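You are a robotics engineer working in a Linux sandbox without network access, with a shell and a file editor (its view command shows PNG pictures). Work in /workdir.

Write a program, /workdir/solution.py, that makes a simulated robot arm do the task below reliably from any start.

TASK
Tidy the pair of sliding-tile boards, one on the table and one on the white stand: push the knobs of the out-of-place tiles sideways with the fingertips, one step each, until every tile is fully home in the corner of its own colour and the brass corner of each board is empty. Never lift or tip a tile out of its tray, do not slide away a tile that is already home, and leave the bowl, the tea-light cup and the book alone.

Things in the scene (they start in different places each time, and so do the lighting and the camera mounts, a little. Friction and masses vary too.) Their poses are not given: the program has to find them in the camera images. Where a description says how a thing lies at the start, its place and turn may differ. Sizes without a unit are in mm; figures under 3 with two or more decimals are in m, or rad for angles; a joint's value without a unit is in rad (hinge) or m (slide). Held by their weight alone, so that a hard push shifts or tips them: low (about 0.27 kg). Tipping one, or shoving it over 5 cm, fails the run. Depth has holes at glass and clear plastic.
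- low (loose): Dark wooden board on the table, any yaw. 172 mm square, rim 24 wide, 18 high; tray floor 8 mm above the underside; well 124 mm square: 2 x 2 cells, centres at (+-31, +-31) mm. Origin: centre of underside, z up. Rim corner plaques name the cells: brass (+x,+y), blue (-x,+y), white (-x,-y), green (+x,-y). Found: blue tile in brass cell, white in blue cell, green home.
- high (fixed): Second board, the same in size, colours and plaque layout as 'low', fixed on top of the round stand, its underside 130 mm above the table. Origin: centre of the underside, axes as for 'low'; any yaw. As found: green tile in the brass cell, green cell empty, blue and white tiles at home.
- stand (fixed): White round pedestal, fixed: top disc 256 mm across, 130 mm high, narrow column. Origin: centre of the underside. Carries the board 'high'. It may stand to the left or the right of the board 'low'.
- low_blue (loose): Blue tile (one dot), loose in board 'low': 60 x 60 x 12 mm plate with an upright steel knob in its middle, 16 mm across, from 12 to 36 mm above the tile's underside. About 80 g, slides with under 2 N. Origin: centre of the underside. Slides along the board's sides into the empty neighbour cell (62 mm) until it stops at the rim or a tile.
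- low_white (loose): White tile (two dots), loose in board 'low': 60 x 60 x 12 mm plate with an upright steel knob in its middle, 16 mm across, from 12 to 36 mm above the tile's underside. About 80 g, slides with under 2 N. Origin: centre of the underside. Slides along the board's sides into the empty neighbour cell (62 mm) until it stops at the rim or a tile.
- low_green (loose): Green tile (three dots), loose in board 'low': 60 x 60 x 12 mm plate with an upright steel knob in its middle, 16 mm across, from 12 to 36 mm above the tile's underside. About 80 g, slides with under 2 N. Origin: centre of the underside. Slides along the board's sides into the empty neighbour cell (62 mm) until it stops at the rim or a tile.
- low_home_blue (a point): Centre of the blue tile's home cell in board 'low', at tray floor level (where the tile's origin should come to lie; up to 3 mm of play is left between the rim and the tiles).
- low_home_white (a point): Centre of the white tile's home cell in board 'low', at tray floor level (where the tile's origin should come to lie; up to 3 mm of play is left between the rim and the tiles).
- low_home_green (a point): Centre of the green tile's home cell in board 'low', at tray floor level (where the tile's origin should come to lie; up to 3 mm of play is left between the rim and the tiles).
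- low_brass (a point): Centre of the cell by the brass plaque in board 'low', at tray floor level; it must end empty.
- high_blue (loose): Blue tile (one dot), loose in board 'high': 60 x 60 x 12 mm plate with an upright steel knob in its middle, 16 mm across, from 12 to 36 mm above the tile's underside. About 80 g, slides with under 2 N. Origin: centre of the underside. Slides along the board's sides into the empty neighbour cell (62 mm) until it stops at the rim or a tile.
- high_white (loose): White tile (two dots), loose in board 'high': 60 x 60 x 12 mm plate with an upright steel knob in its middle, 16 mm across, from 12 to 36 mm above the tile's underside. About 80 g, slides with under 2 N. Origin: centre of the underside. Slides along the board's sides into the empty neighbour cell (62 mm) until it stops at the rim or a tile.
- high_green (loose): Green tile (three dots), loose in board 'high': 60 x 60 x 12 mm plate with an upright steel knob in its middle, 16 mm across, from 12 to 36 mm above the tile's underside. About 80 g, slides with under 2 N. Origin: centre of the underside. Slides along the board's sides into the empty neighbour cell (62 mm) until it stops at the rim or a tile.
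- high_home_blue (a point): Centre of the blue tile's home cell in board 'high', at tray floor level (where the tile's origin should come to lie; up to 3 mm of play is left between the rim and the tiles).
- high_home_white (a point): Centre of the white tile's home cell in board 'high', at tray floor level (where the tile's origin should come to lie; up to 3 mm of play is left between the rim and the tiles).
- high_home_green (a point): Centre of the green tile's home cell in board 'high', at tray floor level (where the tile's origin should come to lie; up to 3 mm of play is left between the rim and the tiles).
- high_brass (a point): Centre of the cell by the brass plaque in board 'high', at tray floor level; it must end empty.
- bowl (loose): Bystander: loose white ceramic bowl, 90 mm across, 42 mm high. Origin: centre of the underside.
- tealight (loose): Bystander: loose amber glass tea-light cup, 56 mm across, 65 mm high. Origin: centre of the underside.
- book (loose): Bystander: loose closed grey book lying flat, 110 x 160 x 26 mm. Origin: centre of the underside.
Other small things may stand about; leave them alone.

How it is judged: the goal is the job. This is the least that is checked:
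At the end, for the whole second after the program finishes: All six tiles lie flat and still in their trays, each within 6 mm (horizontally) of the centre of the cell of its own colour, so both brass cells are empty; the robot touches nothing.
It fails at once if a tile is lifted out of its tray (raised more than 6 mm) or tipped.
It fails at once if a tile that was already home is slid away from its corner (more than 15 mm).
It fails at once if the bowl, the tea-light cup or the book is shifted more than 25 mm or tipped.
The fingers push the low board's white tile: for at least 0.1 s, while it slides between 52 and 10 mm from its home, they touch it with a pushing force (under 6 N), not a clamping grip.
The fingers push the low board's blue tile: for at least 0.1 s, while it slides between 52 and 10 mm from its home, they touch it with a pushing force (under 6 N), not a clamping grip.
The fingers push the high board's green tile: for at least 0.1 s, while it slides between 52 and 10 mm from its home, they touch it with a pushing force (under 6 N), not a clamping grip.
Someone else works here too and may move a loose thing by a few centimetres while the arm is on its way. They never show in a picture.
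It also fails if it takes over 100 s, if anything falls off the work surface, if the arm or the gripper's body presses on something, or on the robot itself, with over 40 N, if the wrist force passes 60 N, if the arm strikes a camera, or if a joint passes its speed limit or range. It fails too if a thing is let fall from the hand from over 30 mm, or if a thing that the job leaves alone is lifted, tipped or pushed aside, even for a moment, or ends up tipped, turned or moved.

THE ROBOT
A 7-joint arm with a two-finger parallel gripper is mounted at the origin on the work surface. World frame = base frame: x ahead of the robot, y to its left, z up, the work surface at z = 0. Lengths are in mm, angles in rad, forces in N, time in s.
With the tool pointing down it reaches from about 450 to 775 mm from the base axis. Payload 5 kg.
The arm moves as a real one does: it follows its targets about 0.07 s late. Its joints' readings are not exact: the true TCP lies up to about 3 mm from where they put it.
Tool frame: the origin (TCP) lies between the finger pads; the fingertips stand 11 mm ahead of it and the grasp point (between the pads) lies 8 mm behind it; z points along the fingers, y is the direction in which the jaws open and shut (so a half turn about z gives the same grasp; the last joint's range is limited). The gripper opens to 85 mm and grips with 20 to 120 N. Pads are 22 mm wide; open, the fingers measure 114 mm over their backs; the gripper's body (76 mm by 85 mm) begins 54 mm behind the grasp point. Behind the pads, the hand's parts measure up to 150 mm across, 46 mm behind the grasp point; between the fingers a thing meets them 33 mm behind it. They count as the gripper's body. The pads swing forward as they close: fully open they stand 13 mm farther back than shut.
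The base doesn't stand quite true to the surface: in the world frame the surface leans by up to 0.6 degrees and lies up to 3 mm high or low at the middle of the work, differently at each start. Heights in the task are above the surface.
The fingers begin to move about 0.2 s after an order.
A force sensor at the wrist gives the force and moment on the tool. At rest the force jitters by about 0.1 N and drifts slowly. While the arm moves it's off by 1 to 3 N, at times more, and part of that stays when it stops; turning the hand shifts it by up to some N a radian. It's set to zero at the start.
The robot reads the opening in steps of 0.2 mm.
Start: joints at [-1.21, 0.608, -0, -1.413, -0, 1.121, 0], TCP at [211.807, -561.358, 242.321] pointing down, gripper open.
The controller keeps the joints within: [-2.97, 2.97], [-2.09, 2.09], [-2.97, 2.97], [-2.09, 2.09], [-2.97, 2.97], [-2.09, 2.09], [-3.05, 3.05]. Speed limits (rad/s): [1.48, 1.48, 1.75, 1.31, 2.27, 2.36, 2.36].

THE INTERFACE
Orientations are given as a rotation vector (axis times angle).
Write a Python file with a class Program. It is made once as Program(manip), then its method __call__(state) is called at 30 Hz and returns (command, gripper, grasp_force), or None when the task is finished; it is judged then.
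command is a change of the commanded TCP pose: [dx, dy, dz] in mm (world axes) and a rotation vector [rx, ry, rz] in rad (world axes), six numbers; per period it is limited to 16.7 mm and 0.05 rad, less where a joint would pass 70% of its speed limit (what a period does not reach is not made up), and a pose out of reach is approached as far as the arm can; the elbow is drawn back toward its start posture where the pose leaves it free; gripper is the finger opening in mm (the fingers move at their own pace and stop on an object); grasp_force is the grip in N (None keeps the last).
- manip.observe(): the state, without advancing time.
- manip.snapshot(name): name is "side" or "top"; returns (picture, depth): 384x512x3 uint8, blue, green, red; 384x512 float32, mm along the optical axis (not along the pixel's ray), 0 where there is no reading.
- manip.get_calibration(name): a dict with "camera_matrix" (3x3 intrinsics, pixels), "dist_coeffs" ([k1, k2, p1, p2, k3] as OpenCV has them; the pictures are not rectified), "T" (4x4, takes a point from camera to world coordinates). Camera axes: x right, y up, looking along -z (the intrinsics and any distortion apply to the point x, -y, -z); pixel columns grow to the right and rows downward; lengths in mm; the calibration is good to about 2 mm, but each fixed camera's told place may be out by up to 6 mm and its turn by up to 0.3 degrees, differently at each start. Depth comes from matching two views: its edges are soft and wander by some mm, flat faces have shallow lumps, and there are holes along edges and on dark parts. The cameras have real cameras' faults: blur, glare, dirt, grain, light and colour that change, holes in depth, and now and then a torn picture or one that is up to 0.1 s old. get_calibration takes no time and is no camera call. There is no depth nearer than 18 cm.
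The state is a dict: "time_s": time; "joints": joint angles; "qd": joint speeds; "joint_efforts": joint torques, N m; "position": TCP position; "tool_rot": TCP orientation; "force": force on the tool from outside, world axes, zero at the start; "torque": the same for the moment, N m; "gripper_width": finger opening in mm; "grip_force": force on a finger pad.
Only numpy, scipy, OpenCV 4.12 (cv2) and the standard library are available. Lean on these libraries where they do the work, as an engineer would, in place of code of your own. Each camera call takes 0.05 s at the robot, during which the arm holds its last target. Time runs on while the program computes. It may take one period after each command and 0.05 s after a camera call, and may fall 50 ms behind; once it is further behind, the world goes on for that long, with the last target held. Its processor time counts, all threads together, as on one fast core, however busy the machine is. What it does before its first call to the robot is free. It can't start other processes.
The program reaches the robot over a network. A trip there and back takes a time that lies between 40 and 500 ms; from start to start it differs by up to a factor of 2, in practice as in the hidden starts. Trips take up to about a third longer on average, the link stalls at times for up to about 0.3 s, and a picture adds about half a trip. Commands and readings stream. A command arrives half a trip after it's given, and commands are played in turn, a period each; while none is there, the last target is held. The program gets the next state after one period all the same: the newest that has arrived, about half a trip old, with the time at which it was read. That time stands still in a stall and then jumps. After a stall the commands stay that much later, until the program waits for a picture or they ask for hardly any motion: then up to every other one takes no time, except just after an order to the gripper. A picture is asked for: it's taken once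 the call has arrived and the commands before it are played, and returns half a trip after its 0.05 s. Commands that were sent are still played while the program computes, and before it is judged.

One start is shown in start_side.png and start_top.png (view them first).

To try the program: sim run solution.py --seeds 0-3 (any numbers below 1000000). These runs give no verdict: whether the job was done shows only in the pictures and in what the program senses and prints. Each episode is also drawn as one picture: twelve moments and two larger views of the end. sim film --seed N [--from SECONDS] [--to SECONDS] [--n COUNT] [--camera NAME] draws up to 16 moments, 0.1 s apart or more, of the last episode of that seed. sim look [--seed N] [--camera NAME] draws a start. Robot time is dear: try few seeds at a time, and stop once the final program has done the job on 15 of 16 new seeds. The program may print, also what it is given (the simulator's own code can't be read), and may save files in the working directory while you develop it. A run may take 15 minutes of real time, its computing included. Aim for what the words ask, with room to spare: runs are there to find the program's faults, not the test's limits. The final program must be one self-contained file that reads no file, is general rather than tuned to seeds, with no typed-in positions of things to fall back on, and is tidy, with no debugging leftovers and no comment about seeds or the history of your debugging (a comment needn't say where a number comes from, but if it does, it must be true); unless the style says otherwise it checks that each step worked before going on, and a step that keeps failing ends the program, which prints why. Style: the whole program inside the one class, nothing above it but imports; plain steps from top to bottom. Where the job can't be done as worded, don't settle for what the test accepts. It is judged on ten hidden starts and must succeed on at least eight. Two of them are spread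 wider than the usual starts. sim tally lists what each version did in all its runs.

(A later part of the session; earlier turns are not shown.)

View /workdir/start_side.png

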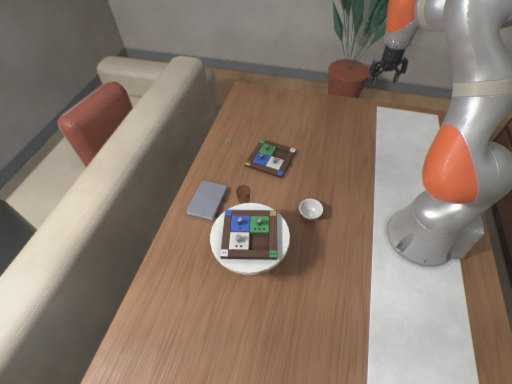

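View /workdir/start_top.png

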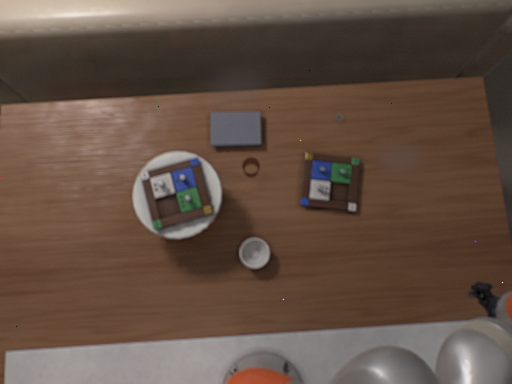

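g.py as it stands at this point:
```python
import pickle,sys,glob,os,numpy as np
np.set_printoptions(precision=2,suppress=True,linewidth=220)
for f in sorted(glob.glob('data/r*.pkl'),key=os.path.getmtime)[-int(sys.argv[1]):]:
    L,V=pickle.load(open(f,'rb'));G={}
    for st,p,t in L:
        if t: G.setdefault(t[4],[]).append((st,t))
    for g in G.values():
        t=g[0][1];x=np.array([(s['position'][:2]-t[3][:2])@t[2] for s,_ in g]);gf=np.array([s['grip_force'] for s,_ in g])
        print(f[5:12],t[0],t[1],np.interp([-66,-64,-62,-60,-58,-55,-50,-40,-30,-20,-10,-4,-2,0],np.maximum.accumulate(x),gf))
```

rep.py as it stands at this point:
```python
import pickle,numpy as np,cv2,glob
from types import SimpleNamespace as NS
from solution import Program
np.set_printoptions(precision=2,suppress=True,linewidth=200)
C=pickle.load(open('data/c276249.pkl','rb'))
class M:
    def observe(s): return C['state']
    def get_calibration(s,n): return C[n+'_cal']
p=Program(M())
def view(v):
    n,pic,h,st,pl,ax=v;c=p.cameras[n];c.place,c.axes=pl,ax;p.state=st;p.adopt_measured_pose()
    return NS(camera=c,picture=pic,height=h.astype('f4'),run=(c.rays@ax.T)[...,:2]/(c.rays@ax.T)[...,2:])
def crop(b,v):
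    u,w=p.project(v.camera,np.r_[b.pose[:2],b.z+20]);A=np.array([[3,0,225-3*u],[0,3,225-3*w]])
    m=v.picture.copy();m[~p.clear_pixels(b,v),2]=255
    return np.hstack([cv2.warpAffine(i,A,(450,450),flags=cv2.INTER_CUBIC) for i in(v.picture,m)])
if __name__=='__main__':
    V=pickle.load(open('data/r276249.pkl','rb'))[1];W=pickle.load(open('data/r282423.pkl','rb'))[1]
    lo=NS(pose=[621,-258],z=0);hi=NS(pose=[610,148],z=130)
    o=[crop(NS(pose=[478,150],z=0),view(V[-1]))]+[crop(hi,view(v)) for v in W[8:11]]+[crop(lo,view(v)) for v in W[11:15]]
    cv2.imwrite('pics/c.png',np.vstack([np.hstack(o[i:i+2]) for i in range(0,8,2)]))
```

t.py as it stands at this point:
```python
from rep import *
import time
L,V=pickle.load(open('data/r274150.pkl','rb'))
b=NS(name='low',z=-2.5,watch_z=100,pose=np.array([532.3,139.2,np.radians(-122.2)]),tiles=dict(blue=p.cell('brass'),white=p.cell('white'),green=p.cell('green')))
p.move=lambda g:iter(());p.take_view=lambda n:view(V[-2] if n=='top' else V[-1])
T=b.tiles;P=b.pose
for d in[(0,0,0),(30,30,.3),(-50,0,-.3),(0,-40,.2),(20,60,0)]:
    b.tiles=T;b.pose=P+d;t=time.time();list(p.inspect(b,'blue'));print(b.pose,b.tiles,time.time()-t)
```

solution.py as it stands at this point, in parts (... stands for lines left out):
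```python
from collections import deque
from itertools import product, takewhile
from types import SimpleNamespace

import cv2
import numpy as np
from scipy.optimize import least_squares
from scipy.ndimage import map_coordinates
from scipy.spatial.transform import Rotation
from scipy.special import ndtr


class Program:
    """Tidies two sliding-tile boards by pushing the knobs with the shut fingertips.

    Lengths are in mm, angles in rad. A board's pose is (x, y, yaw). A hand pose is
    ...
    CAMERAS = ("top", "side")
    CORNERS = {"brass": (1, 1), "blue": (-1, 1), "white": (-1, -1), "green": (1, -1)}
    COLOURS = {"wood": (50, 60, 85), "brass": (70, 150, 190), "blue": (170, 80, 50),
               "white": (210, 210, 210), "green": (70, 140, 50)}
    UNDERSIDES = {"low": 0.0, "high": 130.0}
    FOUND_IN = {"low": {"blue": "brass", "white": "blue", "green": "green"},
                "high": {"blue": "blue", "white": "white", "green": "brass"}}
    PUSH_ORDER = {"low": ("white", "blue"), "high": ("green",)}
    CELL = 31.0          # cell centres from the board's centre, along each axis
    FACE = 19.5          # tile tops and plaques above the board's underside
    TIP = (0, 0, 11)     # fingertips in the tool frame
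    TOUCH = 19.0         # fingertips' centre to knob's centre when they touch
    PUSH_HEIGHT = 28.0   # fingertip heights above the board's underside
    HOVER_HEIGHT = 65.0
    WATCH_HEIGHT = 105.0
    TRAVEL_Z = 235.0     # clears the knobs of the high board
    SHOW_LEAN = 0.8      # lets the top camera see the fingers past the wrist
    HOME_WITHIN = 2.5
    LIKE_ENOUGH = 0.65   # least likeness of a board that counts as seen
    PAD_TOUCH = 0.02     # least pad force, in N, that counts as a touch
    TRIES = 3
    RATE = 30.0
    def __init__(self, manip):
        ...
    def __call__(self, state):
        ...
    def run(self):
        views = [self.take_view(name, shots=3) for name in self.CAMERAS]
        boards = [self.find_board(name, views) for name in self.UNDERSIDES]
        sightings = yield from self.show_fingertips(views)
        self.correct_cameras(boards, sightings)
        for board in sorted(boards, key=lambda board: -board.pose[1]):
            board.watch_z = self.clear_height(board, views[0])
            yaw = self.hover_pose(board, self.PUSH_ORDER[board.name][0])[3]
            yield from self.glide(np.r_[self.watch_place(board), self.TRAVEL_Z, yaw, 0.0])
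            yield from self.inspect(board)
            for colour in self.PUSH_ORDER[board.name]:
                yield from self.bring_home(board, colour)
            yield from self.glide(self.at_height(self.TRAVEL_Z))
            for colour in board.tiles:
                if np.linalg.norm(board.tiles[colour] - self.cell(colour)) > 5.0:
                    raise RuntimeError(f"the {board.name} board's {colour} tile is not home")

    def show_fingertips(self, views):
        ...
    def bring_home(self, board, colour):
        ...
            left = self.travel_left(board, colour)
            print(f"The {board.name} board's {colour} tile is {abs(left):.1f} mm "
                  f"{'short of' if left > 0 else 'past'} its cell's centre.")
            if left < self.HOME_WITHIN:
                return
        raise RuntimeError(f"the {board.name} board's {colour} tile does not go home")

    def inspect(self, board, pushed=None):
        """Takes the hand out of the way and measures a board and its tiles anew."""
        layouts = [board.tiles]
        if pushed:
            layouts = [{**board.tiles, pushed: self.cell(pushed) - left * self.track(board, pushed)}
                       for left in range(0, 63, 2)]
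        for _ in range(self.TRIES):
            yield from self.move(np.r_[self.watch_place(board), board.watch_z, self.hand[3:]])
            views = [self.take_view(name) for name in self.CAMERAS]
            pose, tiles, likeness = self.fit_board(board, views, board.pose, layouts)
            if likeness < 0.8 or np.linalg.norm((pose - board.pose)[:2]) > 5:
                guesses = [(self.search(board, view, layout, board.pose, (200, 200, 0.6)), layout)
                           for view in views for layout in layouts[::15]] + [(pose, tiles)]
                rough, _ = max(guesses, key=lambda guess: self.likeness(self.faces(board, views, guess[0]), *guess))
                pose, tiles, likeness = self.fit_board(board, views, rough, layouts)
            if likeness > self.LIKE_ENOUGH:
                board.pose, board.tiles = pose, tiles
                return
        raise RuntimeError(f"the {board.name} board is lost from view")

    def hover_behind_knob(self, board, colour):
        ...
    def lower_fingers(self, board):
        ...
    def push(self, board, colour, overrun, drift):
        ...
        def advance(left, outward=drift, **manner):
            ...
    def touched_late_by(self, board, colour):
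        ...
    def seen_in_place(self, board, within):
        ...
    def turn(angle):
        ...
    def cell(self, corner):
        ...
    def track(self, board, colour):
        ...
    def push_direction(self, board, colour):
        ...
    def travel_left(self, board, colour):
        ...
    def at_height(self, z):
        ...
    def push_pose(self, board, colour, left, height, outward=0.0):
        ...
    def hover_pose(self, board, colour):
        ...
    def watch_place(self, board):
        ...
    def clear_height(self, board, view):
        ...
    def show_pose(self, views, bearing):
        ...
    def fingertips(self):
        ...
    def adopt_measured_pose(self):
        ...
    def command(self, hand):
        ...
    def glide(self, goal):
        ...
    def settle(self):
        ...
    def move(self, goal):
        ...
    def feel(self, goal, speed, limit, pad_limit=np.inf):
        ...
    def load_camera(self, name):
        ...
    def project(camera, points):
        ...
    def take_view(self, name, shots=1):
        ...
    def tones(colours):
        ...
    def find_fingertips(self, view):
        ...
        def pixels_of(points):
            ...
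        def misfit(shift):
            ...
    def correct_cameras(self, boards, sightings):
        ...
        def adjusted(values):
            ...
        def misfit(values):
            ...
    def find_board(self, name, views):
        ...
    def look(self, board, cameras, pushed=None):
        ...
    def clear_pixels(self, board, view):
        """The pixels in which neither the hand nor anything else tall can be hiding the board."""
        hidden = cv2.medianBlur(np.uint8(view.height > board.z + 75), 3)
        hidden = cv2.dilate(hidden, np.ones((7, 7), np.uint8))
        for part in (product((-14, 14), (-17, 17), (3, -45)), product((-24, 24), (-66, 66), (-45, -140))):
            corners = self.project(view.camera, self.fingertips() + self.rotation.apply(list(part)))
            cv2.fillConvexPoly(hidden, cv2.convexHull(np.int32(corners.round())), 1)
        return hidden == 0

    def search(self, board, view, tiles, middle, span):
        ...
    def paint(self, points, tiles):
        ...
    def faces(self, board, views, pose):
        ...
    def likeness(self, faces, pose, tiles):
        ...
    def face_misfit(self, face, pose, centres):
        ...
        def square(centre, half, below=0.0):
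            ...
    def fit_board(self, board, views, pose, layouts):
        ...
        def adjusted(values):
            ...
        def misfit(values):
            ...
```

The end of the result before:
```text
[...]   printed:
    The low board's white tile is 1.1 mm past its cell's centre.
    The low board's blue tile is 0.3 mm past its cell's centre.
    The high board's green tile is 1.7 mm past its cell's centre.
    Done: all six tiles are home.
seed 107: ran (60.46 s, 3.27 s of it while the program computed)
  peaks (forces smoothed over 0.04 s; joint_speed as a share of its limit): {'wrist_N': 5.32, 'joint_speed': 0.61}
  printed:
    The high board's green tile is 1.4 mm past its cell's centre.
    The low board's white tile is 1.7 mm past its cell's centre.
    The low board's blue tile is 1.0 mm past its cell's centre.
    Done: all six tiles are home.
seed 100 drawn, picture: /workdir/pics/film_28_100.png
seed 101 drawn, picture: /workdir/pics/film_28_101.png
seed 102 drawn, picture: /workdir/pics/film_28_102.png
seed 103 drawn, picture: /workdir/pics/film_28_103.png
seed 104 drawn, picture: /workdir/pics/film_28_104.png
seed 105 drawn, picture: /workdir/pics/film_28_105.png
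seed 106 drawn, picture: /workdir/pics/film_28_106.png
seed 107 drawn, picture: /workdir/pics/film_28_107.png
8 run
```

```bash
cd /workdir; cat solution.py logtail.py > dbg.py; sim run dbg.py --seeds 103; python3 g.py 1
```

View /workdir/pics/film_28_103.png

```text
seed 103: ran (67.79 s, 2.7 s of it while the program computed)
  peaks (forces smoothed over 0.04 s; joint_speed as a share of its limit): {'wrist_N': 10.24, 'joint_speed': 0.58}
  printed:
    key 278446
     3.3 low ['top'] [511.  225.1  58.1] [62.6 -0.4 -0.2 61.9  0.2 -0.7] 0.91
     3.3 low ['side'] [505.7 220.3  58.2] [62.6 -0.1  0.4 62.6  0.5 -0.3] 0.91
     3.3 high ['top'] [ 541.4 -243.5  107.7] [-0.9 -1.6  0.7 -0.5 -0.3 61.4] 0.89
     3.3 high ['side'] [ 539.  -246.4  107.6] [-0.5 -0.3  1.8  0.6 -0.1 62.8] 0.87
     tip top [ 582.3 -310.6  235. ] [-5.3  0.3]
     tip side [ 582.3 -310.6  235. ] [0.9 0.9]
     tip top [ 689.9 -118.4  235. ] [-3.8  0.4]
     tip side [ 689.9 -118.4  235. ] [0.9 0.8]
     tip top [610.4 250.9 235. ] [-3.5  0.2]
     tip side [610.4 250.9 235. ] [1.7 0.7]
     cal 15.2 [(array([511.1, 215.5]), -2.9), (array([ 543. , -255.1]), 127.1)]
     19.8 low ['top', 'side'] [511.3 215.2  58. ] [62.4  0.9  0.3 63.5  2.9  2.5] 0.88
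     21.9 low ['side'] [510.8 215.6  58.1] [63.1  0.4 -1.8 61.6  0.8  0.1] 0.90
     26.1 low ['side'] [510.7 216.   58. ] [62.5 -0.4  0.5 51.6  0.4 -0.2] 0.89
      feel 2.0 True left -2.7
     32.7 low ['top', 'side'] [511.4 215.6  58.1] [61.8 -0.4 -1.4 -0.8 -0.8 -0.3] 0.89
    The low board's white tile is 0.8 mm past its cell's centre.
     36.0 low ['side'] [511.1 216.1  58.4] [61.4 -0.4  0.   0.1 -2.8  0.5] 0.72
     40.3 low ['side'] [511.4 216.3  58.4] [63.  -1.4  0.   0.  -1.4 -0.5] 0.74
      feel 2.0 True left -3.3
     47.7 low ['top', 'side'] [510.9 214.8  58.3] [-0.5  1.5 -1.4 -0.8 -1.2 -0.9] 0.86
    The low board's blue tile is 0.5 mm past its cell's centre.
     52.4 high ['top', 'side'] [ 543.1 -255.5  107.7] [-0.4  0.1  1.5 -0.6 -0.1 62.3] 0.85
     54.7 high ['side'] [ 543.7 -254.2  107.7] [-1.1  0.5  1.9  0.5  0.4 62.8] 0.87
      feel 2.0 True left -3.1
     65.7 high ['top', 'side'] [ 543.1 -255.5  107.7] [ 1.6  0.  -0.2 -0.9  1.9 -2.1] 0.87
    The high board's green tile is 2.1 mm past its cell's centre.
    Done: all six tiles are home.
    qmax*10 [12.7 10.8  6.7 18.5  4.1 14.2 23.8]
seed 103 drawn, picture: /workdir/pics/film_29_103.png
1 run
r278446 low white [0.   0.   0.07 0.17 0.18 0.2  0.1  0.26 0.25 0.25 0.25 0.27 0.27 0.29]
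r278446 low blue [0.   0.   0.   0.08 0.08 0.08 0.05 0.07 0.07 0.09 0.1  0.11 0.14 0.14]
r278446 high green [0.   0.   0.   0.11 0.12 0.13 0.16 0.19 0.18 0.16 0.16 0.16 0.14 0.15]
```

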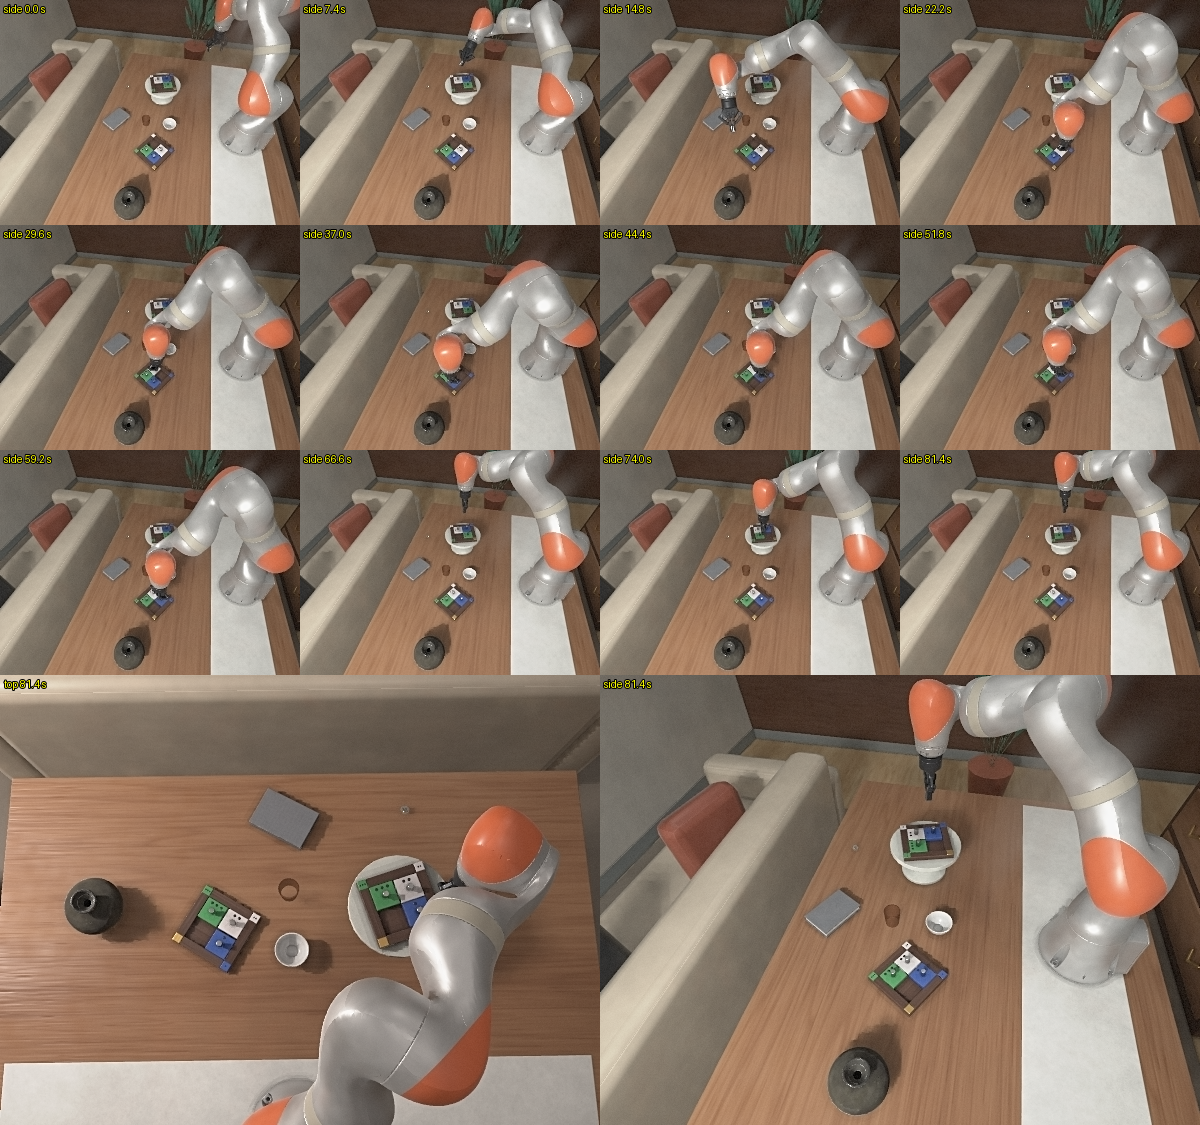

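```bash
cd /workdir; cat > t.py <<'E'
import os;os.environ['OPENBLAS_NUM_THREADS']='1'
from rep import *
L,V=pickle.load(open('data/r278446.pkl','rb'));o=[]
idx=[i for i in range(8,len(V)) if V[i][0]=='top'][:3]
for k,i in enumerate(idx):
    b=NS(name='low',z=-2.9,pose=np.array([511.1,215.5,np.radians(58.1)]),tiles=dict(blue=p.cell('brass' if k<2 else 'blue'),white=p.cell('white' if k else 'blue'),green=p.cell('green')))
    vs=[view(V[i]),view(V[i+1])];o.append(np.hstack([crop(b,v) for v in vs]))
    for w in(vs,vs[:1],vs[1:]):
        r=p.fit_board(b,w,b.pose,[b.tiles]);print(k,[x.camera.name for x in w],r[0],np.ravel([r[1][c]-b.tiles[c] for c in b.tiles]),round(r[2],2))
cv2.imwrite('pics/c.png',np.vstack(o))
E
python3 t.py
```

View /workdir/pics/c.png

```text
0 ['top', 'side'] [511.29 215.19   1.01] [0.39 1.01 0.26 1.53 2.81 2.5 ] 0.88
0 ['top'] [512.33 214.68   1.02] [ 0.25  1.04 -2.53 -0.39  5.23  3.07] 0.81
0 ['side'] [510.93 215.86   1.01] [ 0.95  0.44  0.06  1.08  0.91 -0.13] 0.9
1 ['top', 'side'] [511.4  215.61   1.01] [-0.17 -0.45 -1.37 -0.87 -0.8  -0.55] 0.89
1 ['top'] [511.67 215.59   1.01] [-0.6  -0.82  0.    0.   -1.24 -1.43] 0.89
1 ['side'] [511.14 215.4    1.02] [ 1.21  0.64 -1.13 -0.91  0.13 -0.26] 0.9
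2 ['top', 'side'] [510.9  214.85   1.02] [-0.47  1.46 -1.43 -0.79 -1.14 -0.9 ] 0.86
2 ['top'] [510.8  214.87   1.02] [ 0.13  0.08  0.    0.   -1.57 -1.75] 0.8
2 ['side'] [510.73 214.73   1.02] [-0.22  1.43 -1.34 -0.81  0.59 -0.34] 0.89
```

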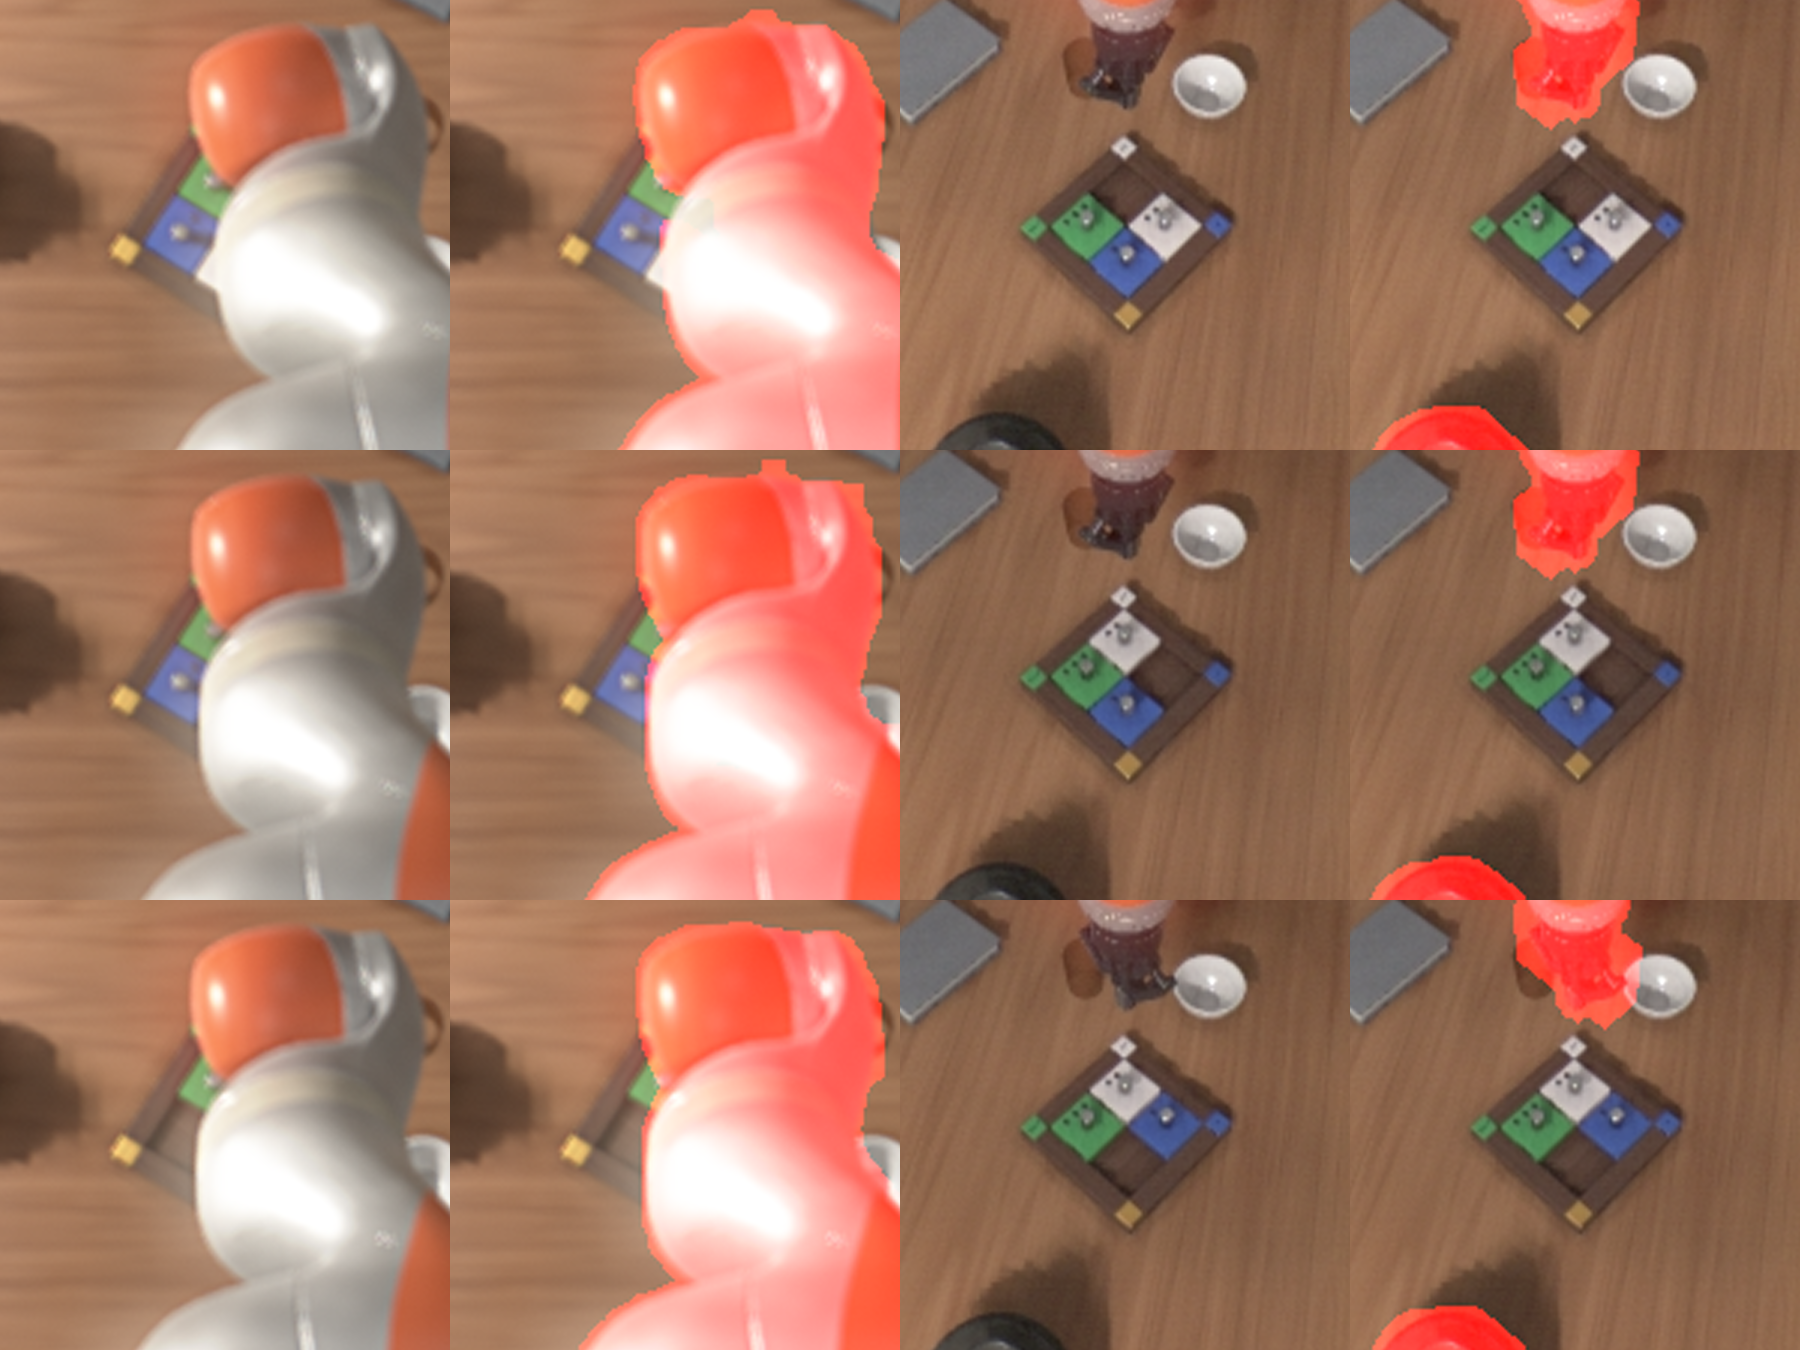

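```bash
cd /workdir; python3 - <<'E'
s=open('solution.py').read()
def rep(a,b):
    global s
    assert a in s,a
    s=s.replace(a,b)
rep('''        hidden = cv2.medianBlur(np.uint8(view.height > board.z + 75), 3)
        hidden = cv2.dilate(hidden, np.ones((7, 7), np.uint8))
''','''        tall = cv2.medianBlur(np.uint8(view.height > board.z + 75), 3)
        holes = cv2.medianBlur(np.uint8(np.isnan(view.height)), 3)
        fringe = holes & cv2.dilate(tall, np.ones((15, 15), np.uint8))
        hidden = cv2.dilate(tall | fringe, cv2.getStructuringElement(cv2.MORPH_ELLIPSE, (7, 7)))
''')
rep('''            yield from self.glide(self.at_height(self.TRAVEL_Z))
            for colour in board.tiles:
                if np.linalg.norm(board.tiles[colour] - self.cell(colour)) > 5.0:
                    raise RuntimeError(f"the {board.name} board's {colour} tile is not home")
''','''            yield from self.confirm_tidy(board)
            yield from self.glide(self.at_height(self.TRAVEL_Z))
''')
rep('''    def inspect(''','''    def confirm_tidy(self, board):
        """Checks all three tiles of a board, looking again if one seems out of place."""
        for _ in range(self.TRIES):
            if all(np.linalg.norm(centre - self.cell(colour)) < 5.0 for colour, centre in board.tiles.items()):
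                return
            yield from self.inspect(board)
        raise RuntimeError(f"a tile of the {board.name} board is not home")

    def inspect(''')
rep("from scipy.optimize import least_squares\nfrom scipy.ndimage import map_coordinates\n","from scipy.ndimage import map_coordinates\nfrom scipy.optimize import least_squares\n")
open('solution.py','w').write(s)
E
python3 t.py; cat > t2.py <<'E'
import os;os.environ['OPENBLAS_NUM_THREADS']='1'
from rep import *
L,V=pickle.load(open('data/r278446.pkl','rb'))
for i in(14,15):
    b=NS(name='low',z=-2.9,pose=np.array([511.4,215.6,np.radians(58.1)]),tiles=dict(blue=p.cell('brass'),white=p.cell('white'),green=p.cell('green')))
    r=p.fit_board(b,[view(V[i])],b.pose,[b.tiles]);print(V[i][3]['time_s'],r[0],r[2])
E
python3 t2.py; sim run solution.py --seeds 200-207 | grep -v drawn
```

```text
0 ['top', 'side'] [511.11 215.88   1.01] [-0.12 -0.5  -0.07  1.22 -0.36 -0.35] 0.9
0 ['top'] [511.39 215.73   1.01] [-0.38 -0.78  0.01  0.01 -1.11 -1.23] 0.9
0 ['side'] [510.93 215.86   1.01] [ 0.95  0.44  0.06  1.08  0.91 -0.13] 0.9
1 ['top', 'side'] [511.14 215.4    1.02] [ 1.21  0.64 -1.13 -0.91  0.13 -0.26] 0.9
1 ['top'] [511.1  215.5    1.01] [0. 0. 0. 0. 0. 0.] 0.0
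1 ['side'] [511.14 215.4    1.02] [ 1.21  0.64 -1.13 -0.91  0.13 -0.26] 0.9
2 ['top', 'side'] [510.73 214.73   1.02] [-0.22  1.43 -1.34 -0.81  0.59 -0.34] 0.89
2 ['top'] [511.1  215.5    1.01] [0. 0. 0. 0. 0. 0.] 0.0
2 ['side'] [510.73 214.73   1.02] [-0.22  1.43 -1.34 -0.81  0.59 -0.34] 0.89
36.025 [511.11 216.11   1.02] 0.7464795421764461
40.2667 [511.44 216.27   1.02] 0.750015776399028
seed 200: ran (68.92 s, 2.86 s of it while the program computed)
  peaks (forces smoothed over 0.04 s; joint_speed as a share of its limit): {'wrist_N': 9.39, 'joint_speed': 0.62}
  printed:
    The high board's green tile is 1.7 mm past its cell's centre.
    The low board's white tile is 1.0 mm past its cell's centre.
    The low board's blue tile is 1.1 mm past its cell's centre.
    Done: all six tiles are home.
seed 201: ran (60.62 s, 2.75 s of it while the program computed)
  peaks (forces smoothed over 0.04 s; joint_speed as a share of its limit): {'wrist_N': 3.38, 'joint_speed': 0.58}
  printed:
    The high board's green tile is 1.1 mm past its cell's centre.
    The low board's white tile is 0.8 mm past its cell's centre.
    The low board's blue tile is 1.2 mm past its cell's centre.
    Done: all six tiles are home.
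seed 202: ran (61.03 s, 4.67 s of it while the program computed)
  peaks (forces smoothed over 0.04 s; joint_speed as a share of its limit): {'wrist_N': 5.51, 'joint_speed': 0.58}
  printed:
    The high board's green tile is 1.3 mm past its cell's centre.
    The low board's white tile is 1.3 mm past its cell's centre.
    The low board's blue tile is 0.8 mm short of its cell's centre.
    Done: all six tiles are home.
seed 203: ran (67.43 s, 2.4 s of it while the program computed)
  peaks (forces smoothed over 0.04 s; joint_speed as a share of its limit): {'wrist_N': 6.73, 'joint_speed': 0.65}
  printed:
    The high board's green tile is 2.0 mm short of its cell's centre.
    The low board's white tile is 0.2 mm past its cell's centre.
    The low board's blue tile is 1.2 mm past its cell's centre.
    Done: all six tiles are home.
seed 204: ran (66.42 s, 2.73 s of it while the program computed)
  peaks (forces smoothed over 0.04 s; joint_speed as a share of its limit): {'wrist_N': 9.9, 'joint_speed': 0.56}
  printed:
    The high board's green tile is 2.0 mm past its cell's centre.
    The low board's white tile is 1.2 mm past its cell's centre.
    The low board's blue tile is 1.0 mm past its cell's centre.
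    Done: all six tiles are home.
seed 205: ran (63.73 s, 3.2 s of it while the program computed)
  peaks (forces smoothed over 0.04 s; joint_speed as a share of its limit): {'wrist_N': 7.84, 'joint_speed': 0.5}
  printed:
    The high board's green tile is 1.6 mm past its cell's centre.
    The low board's white tile is 1.1 mm past its cell's centre.
    The low board's blue tile is 1.6 mm past its cell's centre.
    Done: all six tiles are home.
seed 206: ran (70.32 s, 3.79 s of it while the program computed)
  peaks (forces smoothed over 0.04 s; joint_speed as a share of its limit): {'wrist_N': 10.07, 'joint_speed': 0.56}
  printed:
    The high board's green tile is 1.9 mm past its cell's centre.
    The low board's white tile is 1.1 mm past its cell's centre.
    The low board's blue tile is 0.5 mm past its cell's centre.
    Done: all six tiles are home.
seed 207: ran (64.73 s, 3.76 s of it while the program computed)
  peaks (forces smoothed over 0.04 s; joint_speed as a share of its limit): {'wrist_N': 5.28, 'joint_speed': 0.53}
  printed:
    The high board's green tile is 0.9 mm past its cell's centre.
    The low board's white tile is 1.1 mm past its cell's centre.
    The low board's blue tile is 1.4 mm past its cell's centre.
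    Done: all six tiles are home.
8 run
```

```bash
cd /workdir; sim run solution.py --seeds 208-215 | grep -v drawn; python3 - <<'E'
import cv2,glob,numpy as np
for k in(0,1):
    o=[]
    for s in range(200+8*k,208+8*k):
        a=cv2.imread(glob.glob(f'pics/film_*_{s}.png')[0])
        st=cv2.resize(a[:225,:300],None,fx=2,fy=2,interpolation=cv2.INTER_CUBIC)[110:410,180:420];en=a[675:,600:][110:410,180:420]
        im=cv2.resize(np.hstack([st,en]),None,fx=1.4,fy=1.4,interpolation=cv2.INTER_CUBIC);cv2.putText(im,str(s),(5,20),0,.7,(0,0,255),2);o.append(im)
    o.append(0*o[0]);cv2.imwrite(f'pics/end{k}.png',np.vstack([np.hstack(o[i:i+3]) for i in(0,3,6)]))
E
sim tally
```

View /workdir/pics/end0.png

View /workdir/pics/end1.png

```text
seed 208: ran (67.2 s, 2.71 s of it while the program computed)
  peaks (forces smoothed over 0.04 s; joint_speed as a share of its limit): {'wrist_N': 8.15, 'joint_speed': 0.56}
  printed:
    The high board's green tile is 1.6 mm past its cell's centre.
    The low board's white tile is 1.6 mm past its cell's centre.
    The low board's blue tile is 0.7 mm past its cell's centre.
    Done: all six tiles are home.
seed 209: ran (72.2 s, 3.02 s of it while the program computed)
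  peaks (forces smoothed over 0.04 s; joint_speed as a share of its limit): {'wrist_N': 8.11, 'joint_speed': 0.61}
  printed:
    The low board's white tile is 1.2 mm past its cell's centre.
    The low board's blue tile is 1.9 mm past its cell's centre.
    The high board's green tile is 2.3 mm past its cell's centre.
    Done: all six tiles are home.
seed 210: ran (60.18 s, 3.27 s of it while the program computed)
  peaks (forces smoothed over 0.04 s; joint_speed as a share of its limit): {'wrist_N': 7.08, 'joint_speed': 0.53}
  printed:
    The low board's white tile is 0.1 mm short of its cell's centre.
    The low board's blue tile is 1.3 mm past its cell's centre.
    The high board's green tile is 0.9 mm past its cell's centre.
    Done: all six tiles are home.
seed 211: ran (67.96 s, 2.61 s of it while the program computed)
  peaks (forces smoothed over 0.04 s; joint_speed as a share of its limit): {'wrist_N': 6.91, 'joint_speed': 0.47}
  printed:
    The high board's green tile is 1.9 mm past its cell's centre.
    The low board's white tile is 0.6 mm past its cell's centre.
    The low board's blue tile is 1.1 mm past its cell's centre.
    Done: all six tiles are home.
seed 212: ran (61.12 s, 3.16 s of it while the program computed)
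  peaks (forces smoothed over 0.04 s; joint_speed as a share of its limit): {'wrist_N': 8.15, 'joint_speed': 0.61}
  printed:
    The low board's white tile is 1.3 mm past its cell's centre.
    The low board's blue tile is 1.4 mm past its cell's centre.
    The high board's green tile is 1.9 mm past its cell's centre.
    Done: all six tiles are home.
seed 213: ran (64.73 s, 3.73 s of it while the program computed)
  peaks (forces smoothed over 0.04 s; joint_speed as a share of its limit): {'wrist_N': 4.96, 'joint_speed': 0.54}
  printed:
    The low board's white tile is 1.3 mm past its cell's centre.
    The low board's blue tile is 1.4 mm past its cell's centre.
    The high board's green tile is 0.5 mm past its cell's centre.
    Done: all six tiles are home.
seed 214: ran (58.66 s, 2.87 s of it while the program computed)
  peaks (forces smoothed over 0.04 s; joint_speed as a share of its limit): {'wrist_N': 3.99, 'joint_speed': 0.55}
  printed:
    The high board's green tile is 0.7 mm past its cell's centre.
    The low board's white tile is 1.1 mm past its cell's centre.
    The low board's blue tile is 1.2 mm past its cell's centre.
    Done: all six tiles are home.
seed 215: ran (66.25 s, 3.02 s of it while the program computed)
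  peaks (forces smoothed over 0.04 s; joint_speed as a share of its limit): {'wrist_N': 6.33, 'joint_speed': 0.49}
  printed:
    The high board's green tile is 1.2 mm past its cell's centre.
    The low board's white tile is 0.7 mm past its cell's centre.
    The low board's blue tile is 1.1 mm past its cell's centre.
    Done: all six tiles are home.
8 run
version 1, cap.py: 6 runs, on seeds 0-5; peak wrist force 0 N, highest fall 0 mm, largest shift of a thing to be left alone 0 mm
version 2, cap2.py: 1 runs, on seeds 3; peak wrist force 0 N, highest fall 0 mm, largest shift of a thing to be left alone 0 mm
version 3, cap2.py: 1 runs, on seeds 3; peak wrist force 1 N, highest fall 0 mm, largest shift of a thing to be left alone 0 mm
version 4, dbg.py: 2 runs, on seeds 0-1; peak wrist force 12 N, highest fall 0 mm, largest shift of a thing to be left alone 2 mm
version 5, dbg.py: 4 runs, on seeds 1-4; peak wrist force 12 N, highest fall 0 mm, largest shift of a thing to be left alone 17 mm
version 6, dbg.py: 4 runs, on seeds 3,5-7; peak wrist force 14 N, highest fall 0 mm, largest shift of a thing to be left alone 1 mm
version 7, dbg.py: 2 runs, on seeds 8-9; peak wrist force 6 N, highest fall 0 mm, largest shift of a thing to be left alone 0 mm
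version 8, solution.py: 8 runs, on seeds 100-107; peak wrist force 9 N, highest fall 0 mm, largest shift of a thing to be left alone 1 mm
version 9, dbg.py: 1 runs, on seeds 103; peak wrist force 10 N, highest fall 0 mm, largest shift of a thing to be left alone 1 mm
version 10, solution.py as it stands: 16 runs, on seeds 200-215; peak wrist force 10 N, highest fall 0 mm, largest shift of a thing to be left alone 1 mm
```

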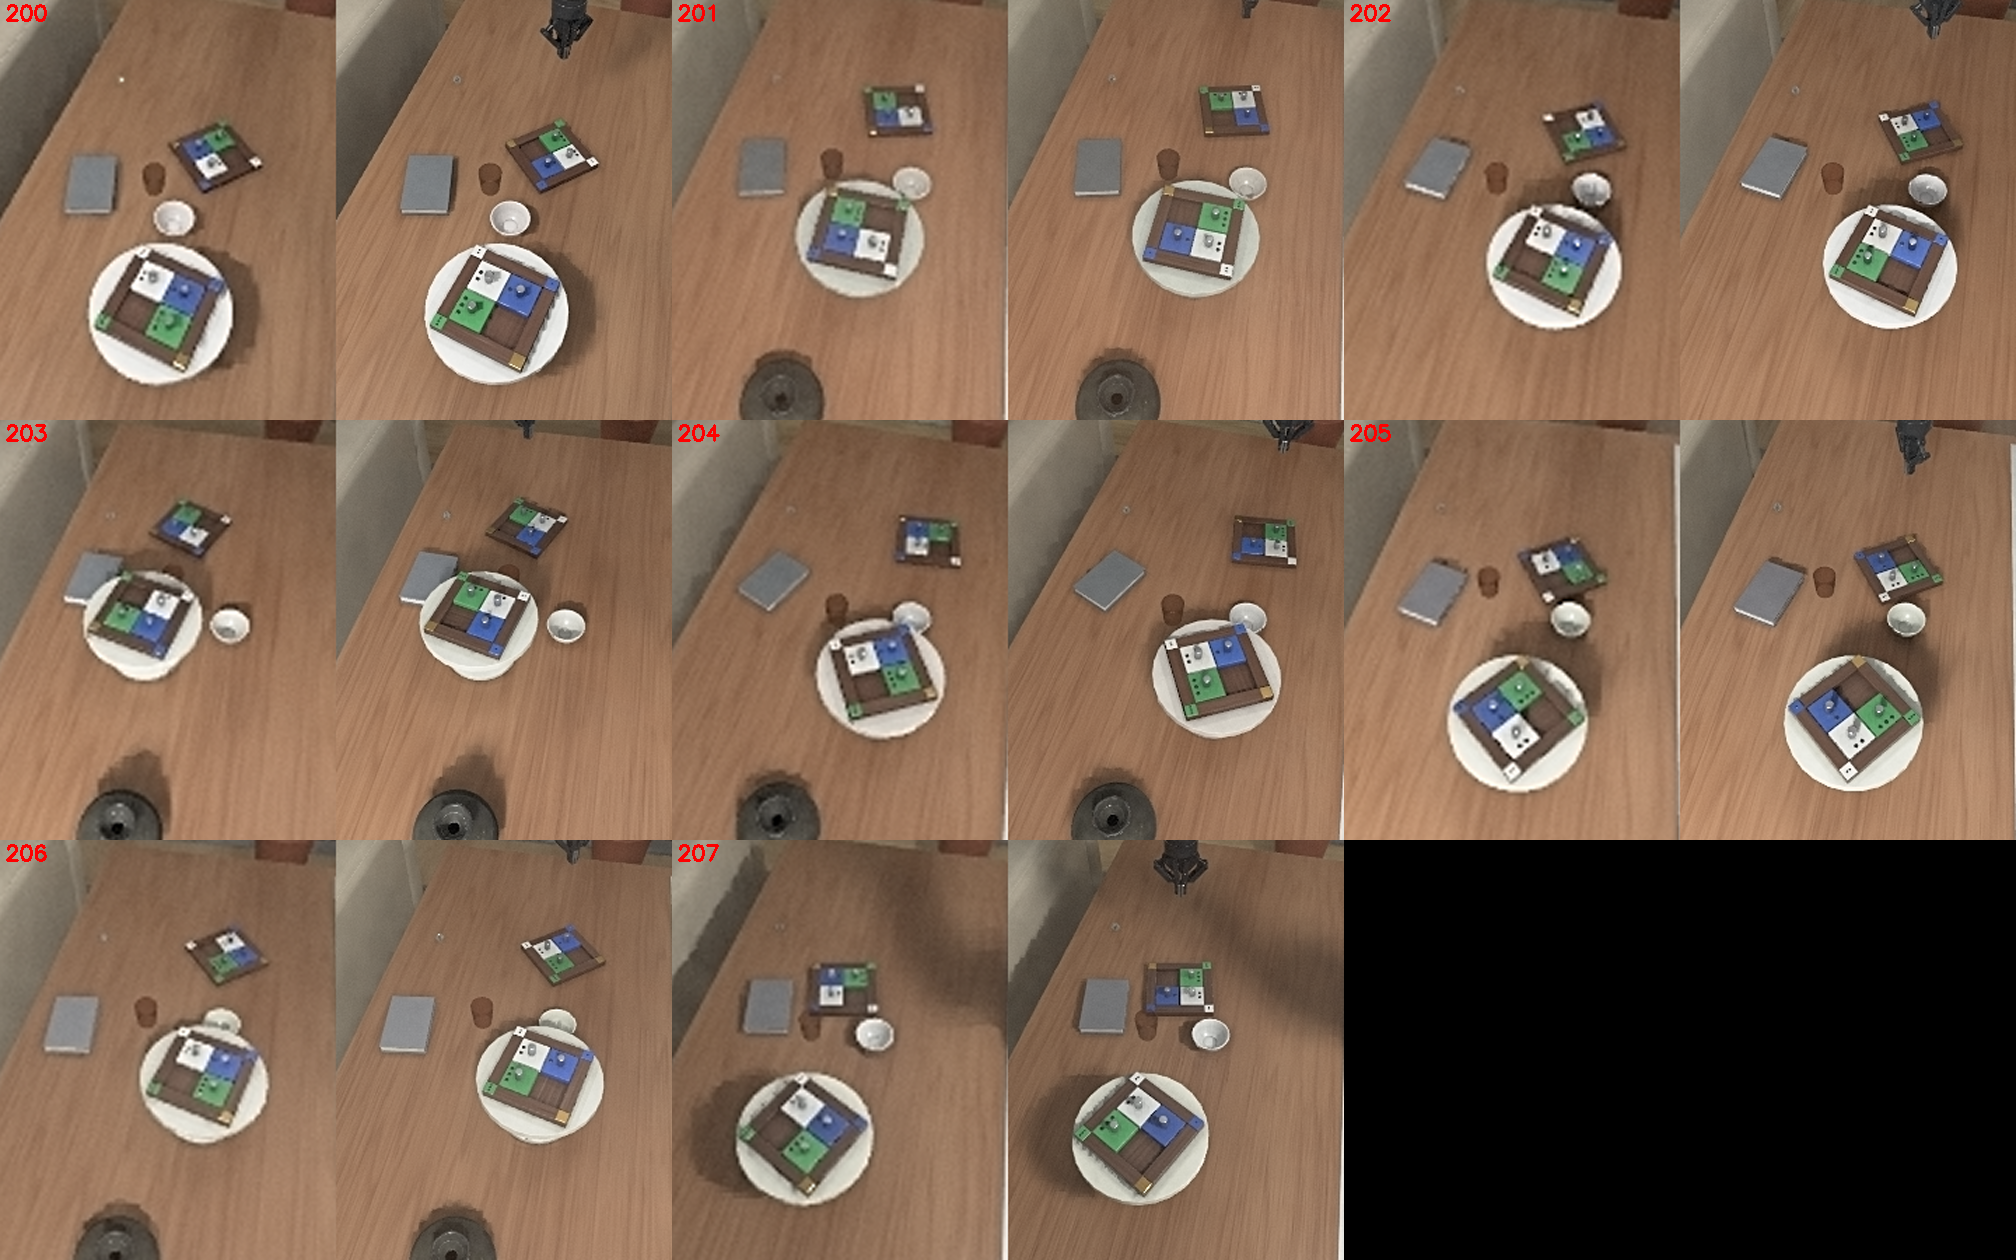

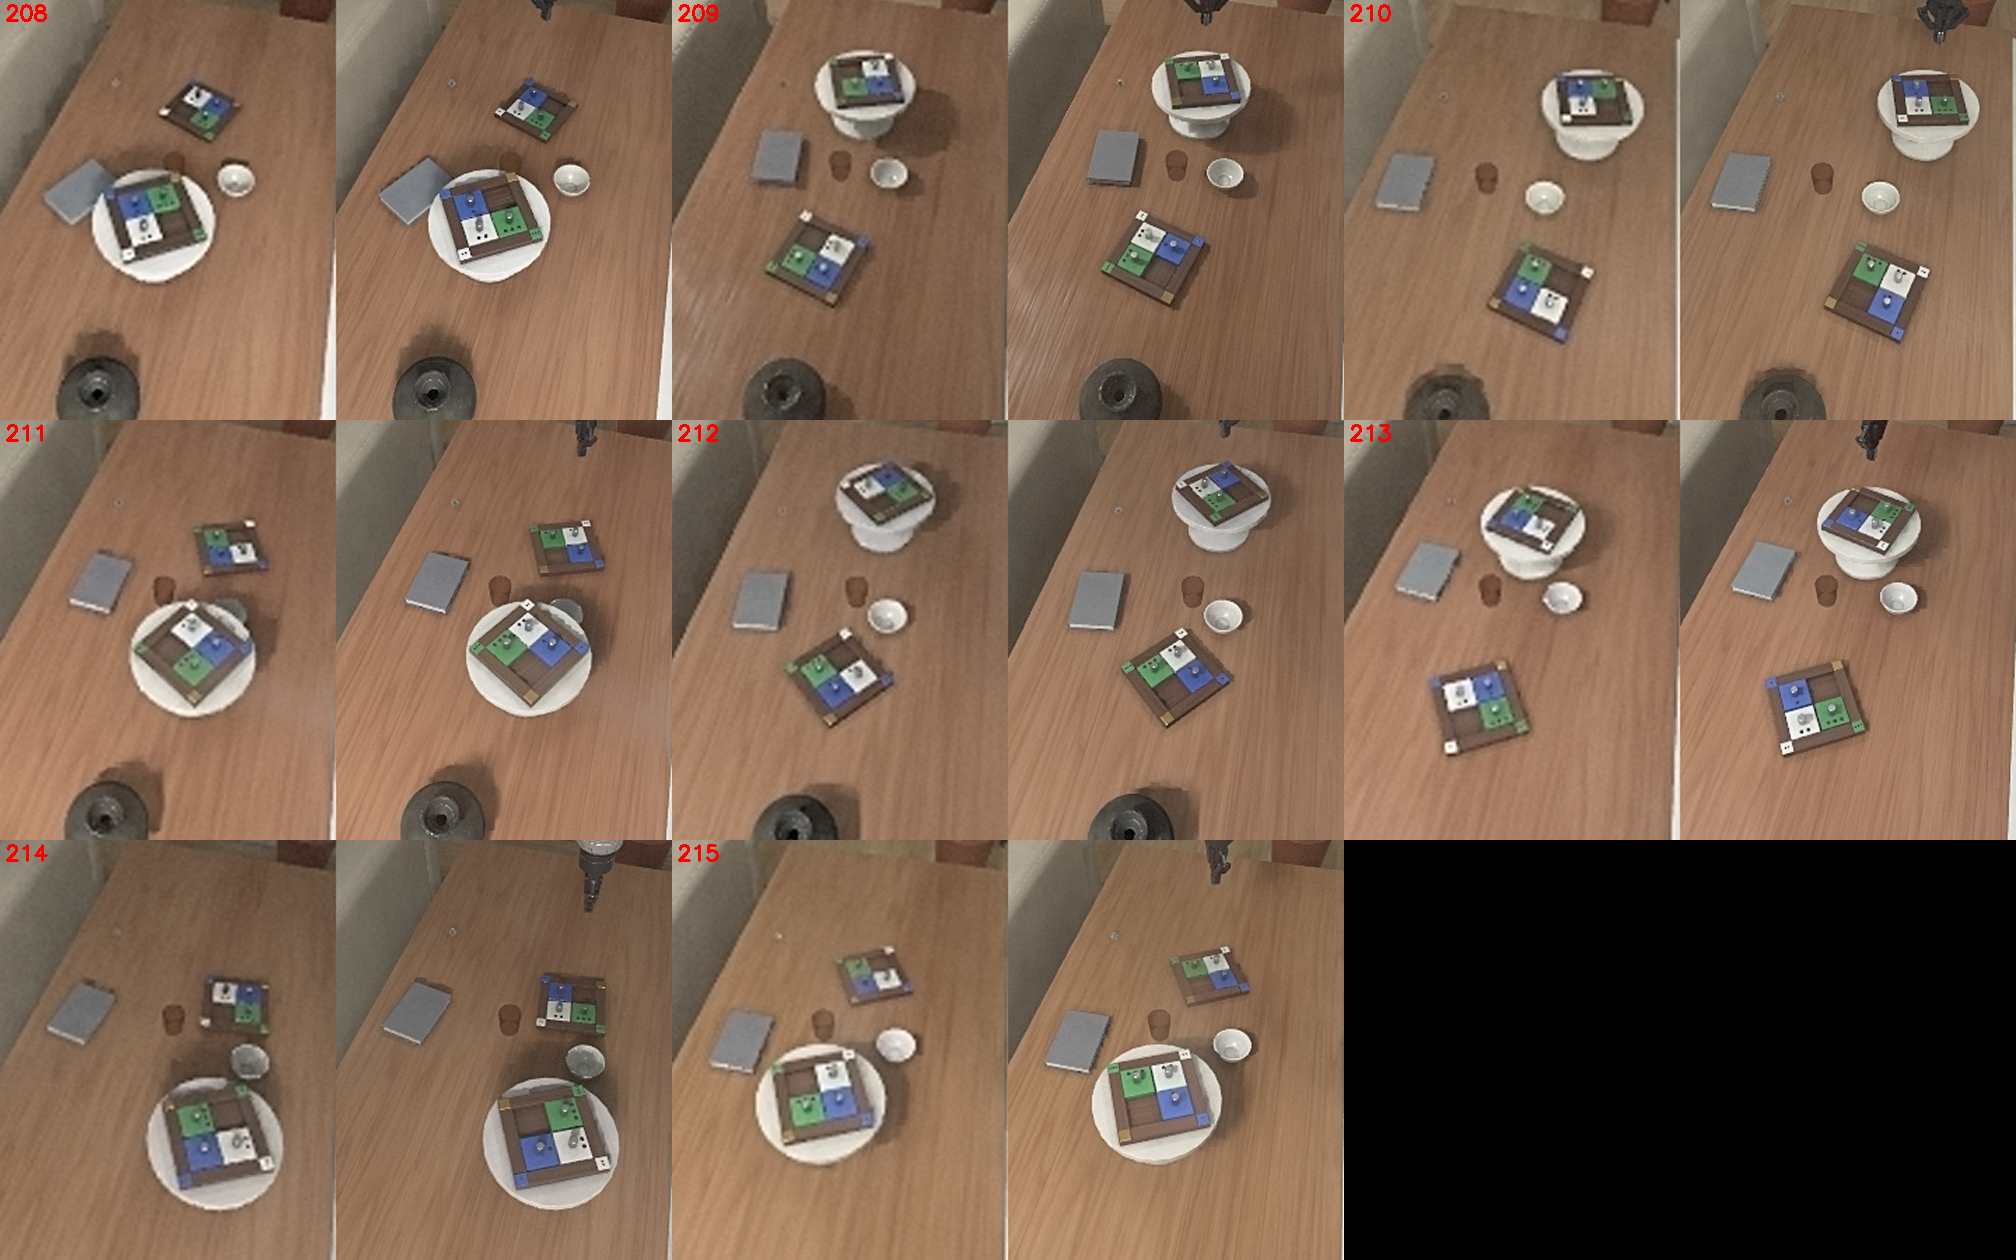

